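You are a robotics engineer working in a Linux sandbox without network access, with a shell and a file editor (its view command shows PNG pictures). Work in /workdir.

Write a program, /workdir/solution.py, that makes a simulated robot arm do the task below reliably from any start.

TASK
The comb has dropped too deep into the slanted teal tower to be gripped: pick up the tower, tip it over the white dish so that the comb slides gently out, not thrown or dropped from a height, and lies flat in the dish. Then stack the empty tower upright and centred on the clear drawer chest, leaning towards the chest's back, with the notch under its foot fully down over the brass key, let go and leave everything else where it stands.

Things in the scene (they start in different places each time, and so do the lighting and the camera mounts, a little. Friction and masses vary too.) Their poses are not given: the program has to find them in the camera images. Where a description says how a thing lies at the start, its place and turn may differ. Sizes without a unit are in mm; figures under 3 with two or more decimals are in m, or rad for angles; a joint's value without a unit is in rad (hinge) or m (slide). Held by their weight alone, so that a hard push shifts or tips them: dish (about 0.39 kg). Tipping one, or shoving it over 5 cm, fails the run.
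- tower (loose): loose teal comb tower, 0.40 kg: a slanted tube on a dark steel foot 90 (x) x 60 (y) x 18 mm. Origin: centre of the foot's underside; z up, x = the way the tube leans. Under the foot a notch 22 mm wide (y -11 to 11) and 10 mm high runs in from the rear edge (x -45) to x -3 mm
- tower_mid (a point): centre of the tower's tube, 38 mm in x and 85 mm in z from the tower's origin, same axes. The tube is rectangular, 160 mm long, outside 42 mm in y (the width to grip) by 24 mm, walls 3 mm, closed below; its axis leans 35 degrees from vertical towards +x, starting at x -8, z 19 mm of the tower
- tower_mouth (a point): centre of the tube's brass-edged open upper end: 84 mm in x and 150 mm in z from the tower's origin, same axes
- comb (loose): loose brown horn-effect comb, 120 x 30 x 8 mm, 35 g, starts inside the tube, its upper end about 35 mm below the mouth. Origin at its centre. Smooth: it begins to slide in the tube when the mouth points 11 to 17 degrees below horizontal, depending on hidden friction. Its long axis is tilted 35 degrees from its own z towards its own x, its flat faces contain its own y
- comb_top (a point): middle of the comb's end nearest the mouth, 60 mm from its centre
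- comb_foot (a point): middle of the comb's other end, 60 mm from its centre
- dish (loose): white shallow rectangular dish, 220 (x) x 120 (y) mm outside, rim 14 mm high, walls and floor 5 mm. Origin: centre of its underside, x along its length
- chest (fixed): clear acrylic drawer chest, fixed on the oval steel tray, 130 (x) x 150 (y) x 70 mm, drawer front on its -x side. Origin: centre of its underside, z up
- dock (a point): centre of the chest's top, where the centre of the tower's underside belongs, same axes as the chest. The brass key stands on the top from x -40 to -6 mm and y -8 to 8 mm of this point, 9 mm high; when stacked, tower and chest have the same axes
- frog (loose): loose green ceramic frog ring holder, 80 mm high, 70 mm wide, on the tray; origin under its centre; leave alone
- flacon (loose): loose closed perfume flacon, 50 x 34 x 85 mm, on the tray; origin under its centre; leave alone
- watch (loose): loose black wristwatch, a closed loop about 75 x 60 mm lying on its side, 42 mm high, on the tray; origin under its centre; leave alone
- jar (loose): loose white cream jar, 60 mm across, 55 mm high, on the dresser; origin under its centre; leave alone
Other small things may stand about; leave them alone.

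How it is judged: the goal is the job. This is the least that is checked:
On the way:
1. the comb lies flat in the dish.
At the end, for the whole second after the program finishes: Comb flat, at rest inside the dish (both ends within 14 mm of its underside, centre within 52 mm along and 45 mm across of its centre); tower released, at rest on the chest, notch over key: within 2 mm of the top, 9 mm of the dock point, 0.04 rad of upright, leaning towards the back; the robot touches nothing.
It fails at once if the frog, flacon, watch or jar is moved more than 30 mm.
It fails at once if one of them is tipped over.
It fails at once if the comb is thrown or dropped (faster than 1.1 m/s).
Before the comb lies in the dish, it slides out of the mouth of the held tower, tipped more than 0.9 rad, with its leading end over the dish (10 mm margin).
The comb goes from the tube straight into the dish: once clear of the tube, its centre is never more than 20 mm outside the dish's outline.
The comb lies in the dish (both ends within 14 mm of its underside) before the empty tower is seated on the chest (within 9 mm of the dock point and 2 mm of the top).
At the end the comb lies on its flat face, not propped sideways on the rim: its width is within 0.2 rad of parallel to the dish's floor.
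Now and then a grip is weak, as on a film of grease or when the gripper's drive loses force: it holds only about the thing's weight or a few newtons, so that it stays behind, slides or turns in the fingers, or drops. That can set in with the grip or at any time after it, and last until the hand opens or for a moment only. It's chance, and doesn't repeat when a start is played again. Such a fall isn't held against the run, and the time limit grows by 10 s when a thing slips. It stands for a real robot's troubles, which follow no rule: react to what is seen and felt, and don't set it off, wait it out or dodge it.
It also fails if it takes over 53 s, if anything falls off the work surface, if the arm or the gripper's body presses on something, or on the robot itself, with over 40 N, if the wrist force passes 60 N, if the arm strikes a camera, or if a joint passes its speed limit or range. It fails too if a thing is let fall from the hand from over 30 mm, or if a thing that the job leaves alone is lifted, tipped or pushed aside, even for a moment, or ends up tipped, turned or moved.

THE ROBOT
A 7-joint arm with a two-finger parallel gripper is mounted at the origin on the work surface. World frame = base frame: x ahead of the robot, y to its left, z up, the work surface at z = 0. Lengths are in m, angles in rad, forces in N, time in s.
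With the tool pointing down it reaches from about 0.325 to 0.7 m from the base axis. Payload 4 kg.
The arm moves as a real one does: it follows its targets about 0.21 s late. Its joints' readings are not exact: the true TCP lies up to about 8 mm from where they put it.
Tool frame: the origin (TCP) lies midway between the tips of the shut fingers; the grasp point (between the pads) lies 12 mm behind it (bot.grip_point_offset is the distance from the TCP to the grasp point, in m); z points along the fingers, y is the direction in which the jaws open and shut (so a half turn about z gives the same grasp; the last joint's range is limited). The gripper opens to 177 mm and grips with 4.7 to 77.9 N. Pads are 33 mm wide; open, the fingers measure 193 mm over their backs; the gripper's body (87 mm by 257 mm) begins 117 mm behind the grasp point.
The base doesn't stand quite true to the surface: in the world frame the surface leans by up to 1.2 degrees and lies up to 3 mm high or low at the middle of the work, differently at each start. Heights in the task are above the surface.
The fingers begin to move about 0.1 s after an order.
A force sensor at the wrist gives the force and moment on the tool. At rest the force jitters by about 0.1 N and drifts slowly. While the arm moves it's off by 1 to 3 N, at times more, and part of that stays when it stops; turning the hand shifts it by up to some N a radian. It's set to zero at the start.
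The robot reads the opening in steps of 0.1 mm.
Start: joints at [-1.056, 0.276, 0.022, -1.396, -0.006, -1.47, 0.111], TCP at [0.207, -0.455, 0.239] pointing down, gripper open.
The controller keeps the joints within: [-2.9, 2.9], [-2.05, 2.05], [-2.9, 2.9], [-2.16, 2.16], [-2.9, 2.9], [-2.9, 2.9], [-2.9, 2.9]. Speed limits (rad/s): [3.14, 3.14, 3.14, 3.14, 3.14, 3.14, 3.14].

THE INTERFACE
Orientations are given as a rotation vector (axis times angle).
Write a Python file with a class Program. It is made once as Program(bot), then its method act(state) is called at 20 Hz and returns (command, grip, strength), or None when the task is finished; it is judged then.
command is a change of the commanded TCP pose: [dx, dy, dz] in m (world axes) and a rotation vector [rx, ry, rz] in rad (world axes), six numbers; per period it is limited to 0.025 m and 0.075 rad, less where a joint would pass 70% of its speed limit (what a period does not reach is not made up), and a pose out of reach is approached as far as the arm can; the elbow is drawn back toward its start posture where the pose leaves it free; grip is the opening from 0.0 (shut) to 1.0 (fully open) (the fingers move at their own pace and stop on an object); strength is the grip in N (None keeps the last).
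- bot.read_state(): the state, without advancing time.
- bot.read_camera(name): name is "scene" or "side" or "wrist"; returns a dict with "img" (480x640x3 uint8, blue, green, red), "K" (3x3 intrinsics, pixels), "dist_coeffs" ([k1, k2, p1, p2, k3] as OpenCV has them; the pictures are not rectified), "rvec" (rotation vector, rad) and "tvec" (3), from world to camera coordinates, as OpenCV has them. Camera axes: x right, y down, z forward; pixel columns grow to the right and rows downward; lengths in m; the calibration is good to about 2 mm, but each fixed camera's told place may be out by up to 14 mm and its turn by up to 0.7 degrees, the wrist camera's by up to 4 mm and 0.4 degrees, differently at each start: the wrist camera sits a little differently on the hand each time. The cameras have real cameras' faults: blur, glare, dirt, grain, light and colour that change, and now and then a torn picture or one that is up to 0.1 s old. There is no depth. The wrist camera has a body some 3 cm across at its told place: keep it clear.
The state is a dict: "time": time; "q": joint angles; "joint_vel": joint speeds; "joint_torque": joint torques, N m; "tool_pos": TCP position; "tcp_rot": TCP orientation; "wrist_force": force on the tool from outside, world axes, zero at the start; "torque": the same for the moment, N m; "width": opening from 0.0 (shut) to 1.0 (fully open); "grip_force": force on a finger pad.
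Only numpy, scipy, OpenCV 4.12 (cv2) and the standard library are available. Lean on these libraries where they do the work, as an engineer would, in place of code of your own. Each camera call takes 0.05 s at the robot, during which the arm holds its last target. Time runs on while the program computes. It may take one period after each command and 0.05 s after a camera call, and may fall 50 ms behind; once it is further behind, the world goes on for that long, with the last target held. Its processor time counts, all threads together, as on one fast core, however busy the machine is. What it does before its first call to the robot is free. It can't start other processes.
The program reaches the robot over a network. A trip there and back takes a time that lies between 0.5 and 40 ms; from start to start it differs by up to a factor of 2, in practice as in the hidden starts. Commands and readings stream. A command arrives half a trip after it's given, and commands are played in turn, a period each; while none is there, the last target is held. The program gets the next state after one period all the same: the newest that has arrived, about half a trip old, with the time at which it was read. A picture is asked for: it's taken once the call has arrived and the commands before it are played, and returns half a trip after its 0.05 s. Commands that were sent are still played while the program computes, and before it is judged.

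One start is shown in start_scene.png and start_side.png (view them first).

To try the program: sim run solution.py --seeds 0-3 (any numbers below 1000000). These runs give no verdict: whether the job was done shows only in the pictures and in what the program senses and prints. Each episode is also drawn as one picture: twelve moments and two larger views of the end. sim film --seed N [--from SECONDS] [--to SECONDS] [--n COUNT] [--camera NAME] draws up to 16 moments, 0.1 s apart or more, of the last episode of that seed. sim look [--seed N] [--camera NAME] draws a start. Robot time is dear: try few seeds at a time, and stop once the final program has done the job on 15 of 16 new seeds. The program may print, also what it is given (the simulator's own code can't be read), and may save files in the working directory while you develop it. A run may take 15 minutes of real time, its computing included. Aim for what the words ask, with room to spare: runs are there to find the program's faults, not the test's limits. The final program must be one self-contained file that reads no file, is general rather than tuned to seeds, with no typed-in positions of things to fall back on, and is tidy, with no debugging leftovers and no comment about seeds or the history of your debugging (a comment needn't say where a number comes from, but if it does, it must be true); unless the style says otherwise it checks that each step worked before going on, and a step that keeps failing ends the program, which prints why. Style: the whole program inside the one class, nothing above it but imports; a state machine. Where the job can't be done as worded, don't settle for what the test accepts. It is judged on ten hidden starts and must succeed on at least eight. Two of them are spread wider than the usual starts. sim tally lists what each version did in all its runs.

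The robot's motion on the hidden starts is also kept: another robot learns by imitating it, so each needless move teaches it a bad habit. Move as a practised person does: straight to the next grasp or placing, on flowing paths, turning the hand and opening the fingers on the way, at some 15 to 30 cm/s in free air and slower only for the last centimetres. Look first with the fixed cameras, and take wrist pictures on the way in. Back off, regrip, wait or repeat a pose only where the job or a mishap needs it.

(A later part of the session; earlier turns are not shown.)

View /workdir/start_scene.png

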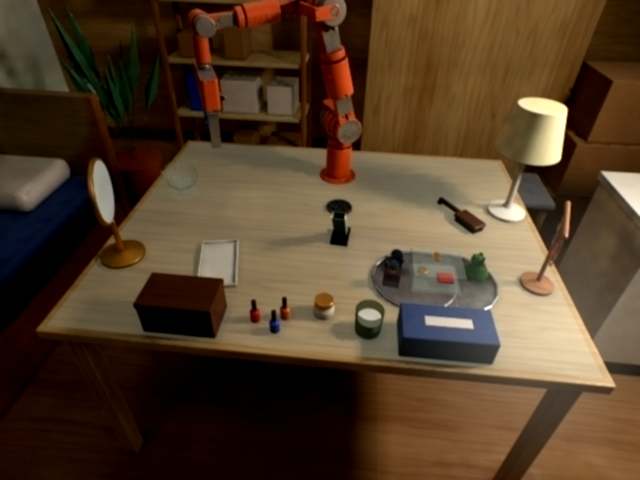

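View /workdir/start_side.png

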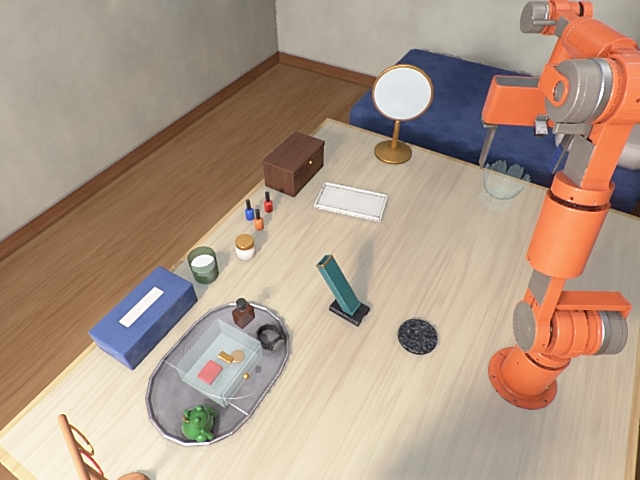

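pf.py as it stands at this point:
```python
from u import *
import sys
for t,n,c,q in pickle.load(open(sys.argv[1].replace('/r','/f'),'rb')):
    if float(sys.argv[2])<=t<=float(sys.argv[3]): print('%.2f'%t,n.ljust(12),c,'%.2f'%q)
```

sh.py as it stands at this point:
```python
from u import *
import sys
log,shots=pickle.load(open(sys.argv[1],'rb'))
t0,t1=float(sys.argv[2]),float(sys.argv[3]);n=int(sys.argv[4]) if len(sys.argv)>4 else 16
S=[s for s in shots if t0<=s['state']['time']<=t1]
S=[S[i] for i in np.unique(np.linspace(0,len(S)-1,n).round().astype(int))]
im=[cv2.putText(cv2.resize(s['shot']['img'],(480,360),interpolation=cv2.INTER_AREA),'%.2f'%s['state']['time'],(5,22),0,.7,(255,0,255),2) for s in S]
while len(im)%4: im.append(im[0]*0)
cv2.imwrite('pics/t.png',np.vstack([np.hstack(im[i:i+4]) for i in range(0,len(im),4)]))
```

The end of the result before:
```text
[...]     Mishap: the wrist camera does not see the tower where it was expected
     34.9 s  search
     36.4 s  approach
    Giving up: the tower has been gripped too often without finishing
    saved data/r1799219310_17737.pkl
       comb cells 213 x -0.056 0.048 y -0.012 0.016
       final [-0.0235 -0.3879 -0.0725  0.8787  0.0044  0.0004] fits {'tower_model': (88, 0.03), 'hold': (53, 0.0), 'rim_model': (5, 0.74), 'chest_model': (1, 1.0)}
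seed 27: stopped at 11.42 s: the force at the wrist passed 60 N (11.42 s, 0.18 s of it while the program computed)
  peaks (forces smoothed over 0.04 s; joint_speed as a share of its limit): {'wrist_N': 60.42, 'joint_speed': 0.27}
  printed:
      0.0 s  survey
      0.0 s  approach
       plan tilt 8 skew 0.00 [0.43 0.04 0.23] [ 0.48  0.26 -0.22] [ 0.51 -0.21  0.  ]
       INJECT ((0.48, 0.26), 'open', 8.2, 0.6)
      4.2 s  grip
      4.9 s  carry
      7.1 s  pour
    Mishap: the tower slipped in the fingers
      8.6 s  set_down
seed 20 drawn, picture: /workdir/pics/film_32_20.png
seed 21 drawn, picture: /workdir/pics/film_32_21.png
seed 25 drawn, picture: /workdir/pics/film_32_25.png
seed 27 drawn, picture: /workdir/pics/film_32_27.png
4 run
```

```bash
cd /workdir; a=$(sim film --seed 21 --from 5.8 --to 9.3 --n 12 --camera wrist | awk '{print $2}'); b=$(sim film --seed 27 --from 8.1 --to 11.4 --n 12 --camera wrist| awk '{print $2}'); c=$(sim film --seed 25 --from 11.8 --to 17 --n 12 --camera side| awk '{print $2}'); d=$(sim film --seed 20 --from 7.2 --to 10 --n 12 --camera side| awk '{print $2}'); python3 -c "
import cv2,numpy as np
i=[cv2.imread(f) for f in '$a $b $c $d'.split()];cv2.imwrite('pics/z.png',np.vstack(i[:2]));cv2.imwrite('pics/t.png',np.vstack(i[2:]))"; python3 pf.py data/r1799219262_17734.pkl 7 11
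```

View /workdir/pics/z.png

View /workdir/pics/t.png

```text
7.32 hold         [ 0.0157  0.0004  0.0601  0.0001 -0.2038 -0.0019] 0.67
7.67 hold         [ 0.0174  0.0016  0.0631  0.0004 -0.2054 -0.0011] 0.13
7.78 hold         [ 0.017   0.0013  0.064   0.0005 -0.2053 -0.0016] 0.11
7.78 hold         [ 0.0095 -0.0001  0.1095 -0.0032 -0.1663 -0.001 ] 0.11
7.78 hold         [ 0.0323 -0.0023  0.1224 -0.001  -0.2604  0.0002] 0.10
7.78 hold         [ 0.0442  0.0009  0.1314 -0.0007 -0.3169 -0.0006] 0.04
7.78 hold         [ 0.0058  0.0021  0.0537  0.001   0.1852 -0.0031] 0.11
7.78 hold         [ 0.0223  0.0018  0.0671  0.0005  0.2085 -0.003 ] 0.17
7.78 hold         [ 0.0563  0.0003  0.1581 -0.0017 -0.0273 -0.0005] 0.15
7.78 hold         [ 0.009   0.      0.0732 -0.0034  0.5639 -0.0017] 0.25
7.78 hold         [ 0.0112 -0.      0.075  -0.0037  0.5764 -0.0016] 0.18
7.78 hold         [ 0.0048  0.0014  0.0765  0.0003  0.4238 -0.0054] 0.15
7.78 hold         [ 0.024   0.0003  0.0698 -0.0031  1.0306 -0.0017] 0.52
7.78 hold         [ 0.024   0.0002  0.0697 -0.0024  1.0328 -0.0011] 0.52
7.78 hold         [ 0.0248  0.0002  0.0698 -0.003   1.0316 -0.0013] 0.56
7.78 hold         [-0.0092  0.0003  0.0679 -0.0008 -0.6873 -0.0004] 0.08
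7.78 hold         [ 0.0306  0.0009  0.095  -0.0015 -0.5595 -0.0004] 0.13
7.78 hold         [ 0.0371  0.0004  0.1267 -0.0001 -0.5683 -0.0008] 0.12
8.26 tower_model  [ 0.3587  0.2119 -0.0021  0.1339  0.0046 -0.0104] 0.35
8.26 tower_model  [ 0.355   0.2116 -0.0053  0.1222 -0.0276 -0.0218] 0.50
10.67 tower_model  [ 0.3566  0.213  -0.0066  0.1216  0.0061 -0.0128] 0.96
10.67 tower_model  [0.3229 0.2096 0.0091 0.7899 1.5113 0.665 ] 0.53
10.67 tower_model  [ 0.3601  0.2139  0.0166  0.1208  0.1221 -0.0105] 0.50
```

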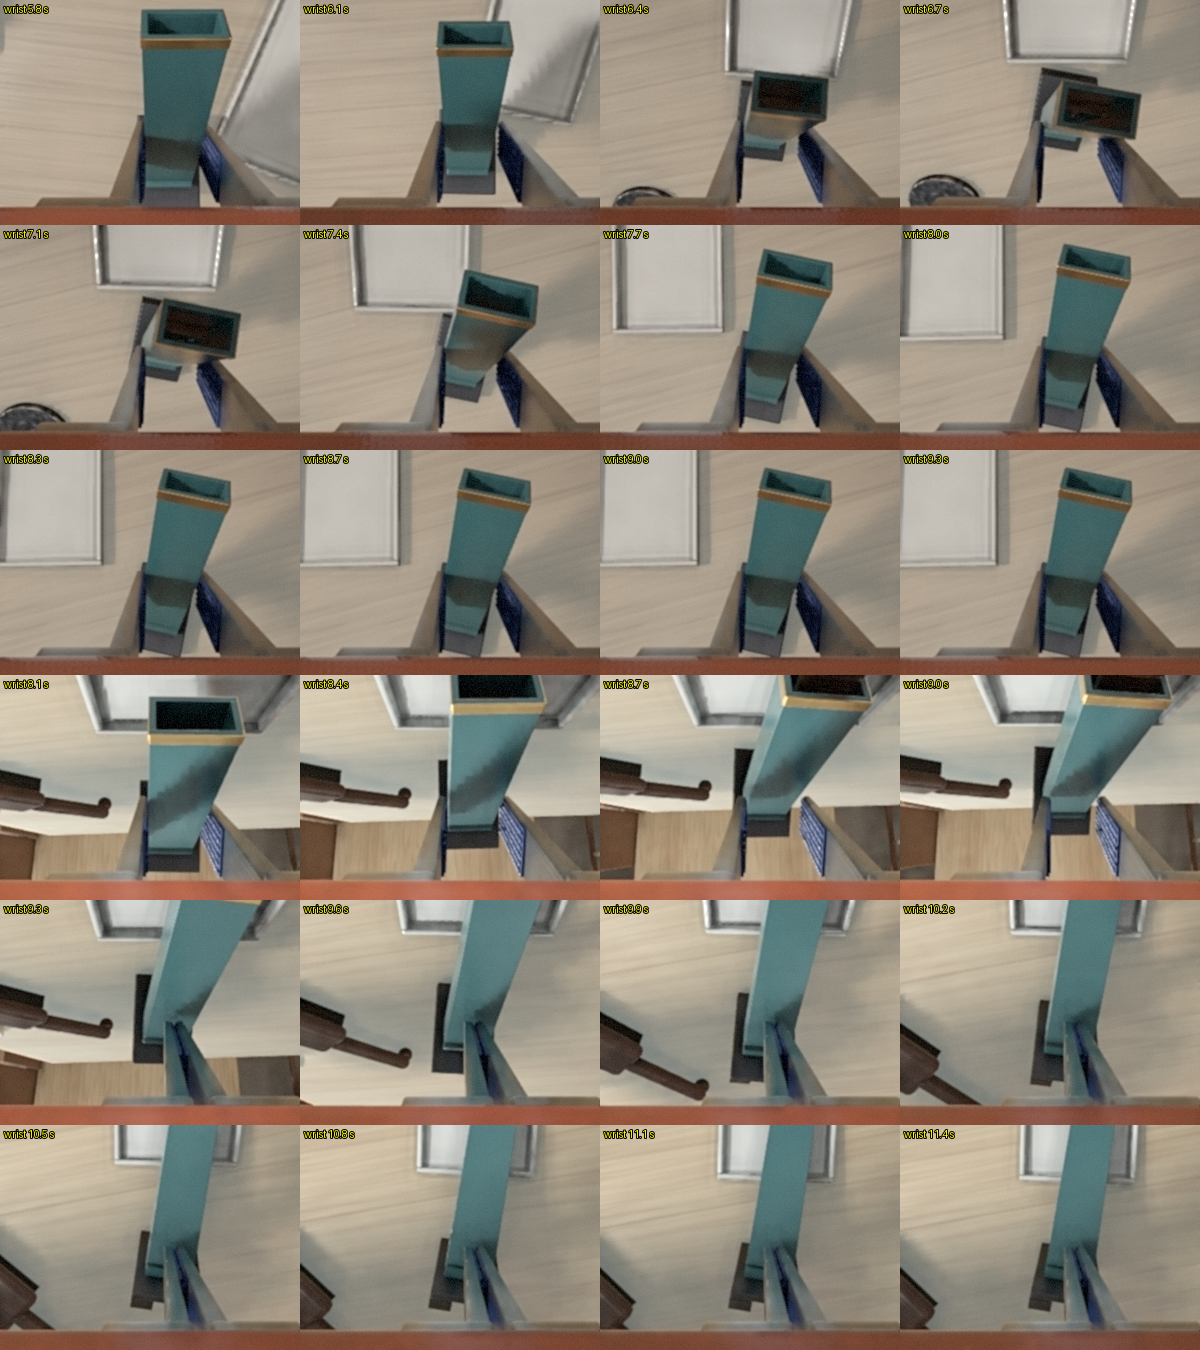

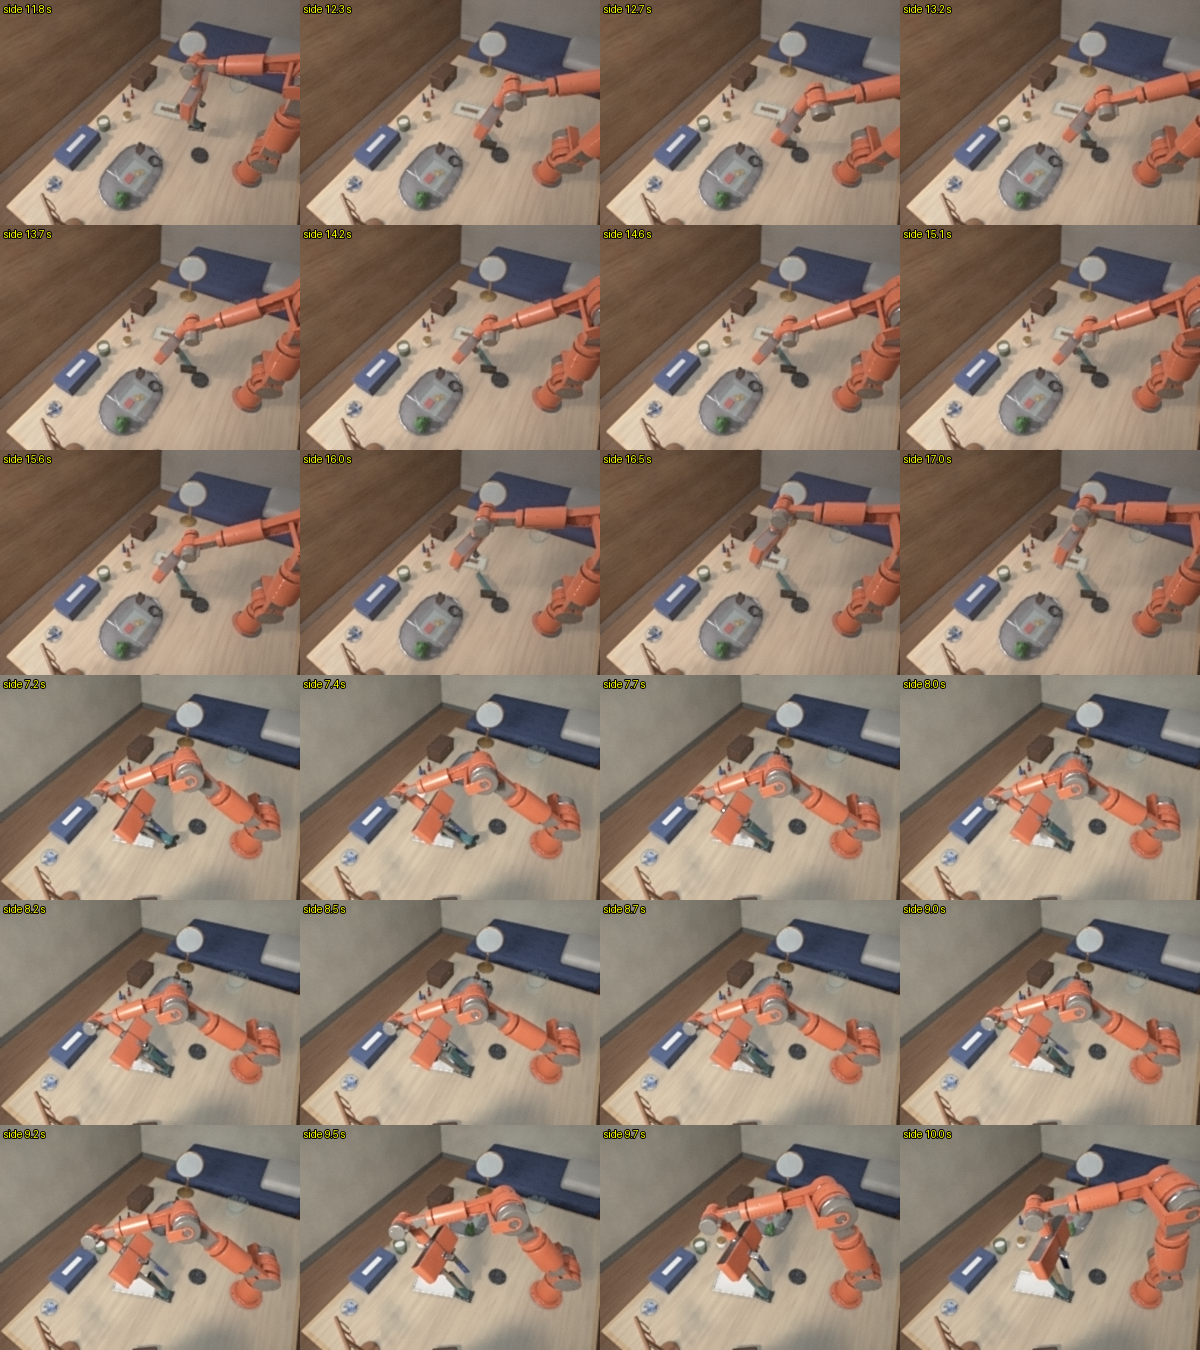

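```bash
cd /workdir; python3 pf.py data/r1799219310_17737.pkl 11 23 | grep -v "hold.*0\.[0-2].$"; python3 sh.py data/r1799219310_17737.pkl 11.8 23 20
```

View /workdir/pics/t.png

```text
11.08 hold         [ 0.0208 -0.0026  0.0593 -0.0035 -0.35    0.0004] 0.97
11.43 hold         [ 0.0209 -0.0025  0.0594 -0.0058 -0.3503  0.0019] 0.94
11.79 hold         [ 0.0209 -0.0024  0.0595 -0.0062 -0.3504  0.0019] 0.92
12.14 hold         [ 0.0153 -0.0027  0.0937 -0.0067 -0.3506  0.0019] 0.70
12.14 dish_outline [ 0.548  -0.1916 -0.0024  0.1966  0.0003 -0.0043] 0.99
14.76 tower_model  [ 0.4839  0.0486  0.0139 -0.365  -0.     -0.    ] 0.12
14.76 tower_model  [ 0.4795  0.035   0.0151  0.0048 -0.0192 -0.0029] 0.17
16.16 tower_model  [ 0.3901 -0.0683  0.      2.0705  0.0565  0.0228] 0.40
16.16 tower_model  [ 0.2777 -0.0082  0.0444 -0.2602  1.2511  0.2118] 0.05
16.16 tower_model  [ 0.3982 -0.0682  0.0737  0.7323  0.0072  0.0341] 0.33
16.31 tower_model  [ 0.3345 -0.0091 -0.0001  0.3582 -0.0388 -0.0012] 0.52
16.31 tower_model  [ 0.3246  0.0295  0.0406 -0.7664  1.2408  0.1358] 0.46
16.31 tower_model  [ 0.3113  0.0303  0.0724  0.3603  0.0077 -0.0006] 0.44
16.48 tower_model  [ 0.4286 -0.0605 -0.0001  0.7745  0.0099 -0.0003] 0.65
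16.48 tower_model  [ 0.3248  0.0262  0.0389 -0.6164  1.2209  0.2754] 0.64
16.48 tower_model  [ 0.5298 -0.0479  0.072   0.6796  0.0205 -0.0002] 0.62
16.98 tower_model  [ 0.4217 -0.0747  0.0017  0.7435  0.0083  0.0013] 0.06
17.33 tower_model  [ 0.446  -0.0673 -0.0093  0.8199  0.0001  0.0006] 0.07
17.68 tower_model  [ 0.4286 -0.0722 -0.0014  0.7806  0.0178  0.0026] 0.09
18.03 tower_model  [ 0.4281 -0.0728 -0.0002  0.8141  0.0104  0.007 ] 0.07
18.39 tower_model  [ 0.4298 -0.0726  0.0008  0.7862  0.0172  0.0045] 0.08
19.69 tower_model  [ 0.3274 -0.017  -0.0004  0.2502  0.0173 -0.0449] 0.32
19.69 tower_model  [ 0.2668  0.0387  0.0519 -0.5866  1.2568 -0.0306] 0.17
19.69 tower_model  [ 0.3346 -0.0302  0.074   0.3427  0.0635 -0.0114] 0.12
19.85 tower_model  [ 0.3346 -0.0092 -0.0001  0.3552 -0.0355 -0.001 ] 0.52
19.85 tower_model  [ 0.3222  0.0379  0.054  -0.5253  1.2102  0.4936] 0.57
19.85 tower_model  [0.3094 0.0311 0.0724 0.282  0.0075 0.0009] 0.43
19.96 tower_model  [ 0.43   -0.0612 -0.0002  0.7611  0.0092 -0.0006] 0.65
19.96 tower_model  [ 0.3162  0.0273  0.0401 -1.0939  1.22   -0.3075] 0.61
19.96 tower_model  [ 0.5201 -0.0433  0.0724  0.9323  0.0063 -0.0004] 0.57
20.17 tower_model  [ 0.4292 -0.0712  0.0001  0.767   0.0109  0.0082] 0.09
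20.52 tower_model  [ 0.4291 -0.0731 -0.0087  0.7814  0.0052  0.0077] 0.12
20.88 tower_model  [ 0.4298 -0.0731 -0.0053  0.7584  0.0112  0.0089] 0.09
22.32 tower_model  [ 0.3453 -0.0029  0.0003  0.238  -0.1033  0.004 ] 0.29
22.32 tower_model  [ 0.2629  0.0382  0.0484 -0.7561  1.2944 -0.2167] 0.13
22.32 tower_model  [ 0.34   -0.0269  0.0754  0.2646  0.0433 -0.0295] 0.25
22.52 tower_model  [ 0.3346 -0.0091 -0.0001  0.3511 -0.0351 -0.0009] 0.51
22.52 tower_model  [ 0.3218  0.0388  0.0553 -0.534   1.2105  0.4858] 0.60
22.52 tower_model  [0.3099 0.03   0.0724 0.3465 0.0078 0.0009] 0.42
22.77 tower_model  [ 0.327   0.0278  0.0559 -0.3902  1.1024  0.6121] 0.14
```

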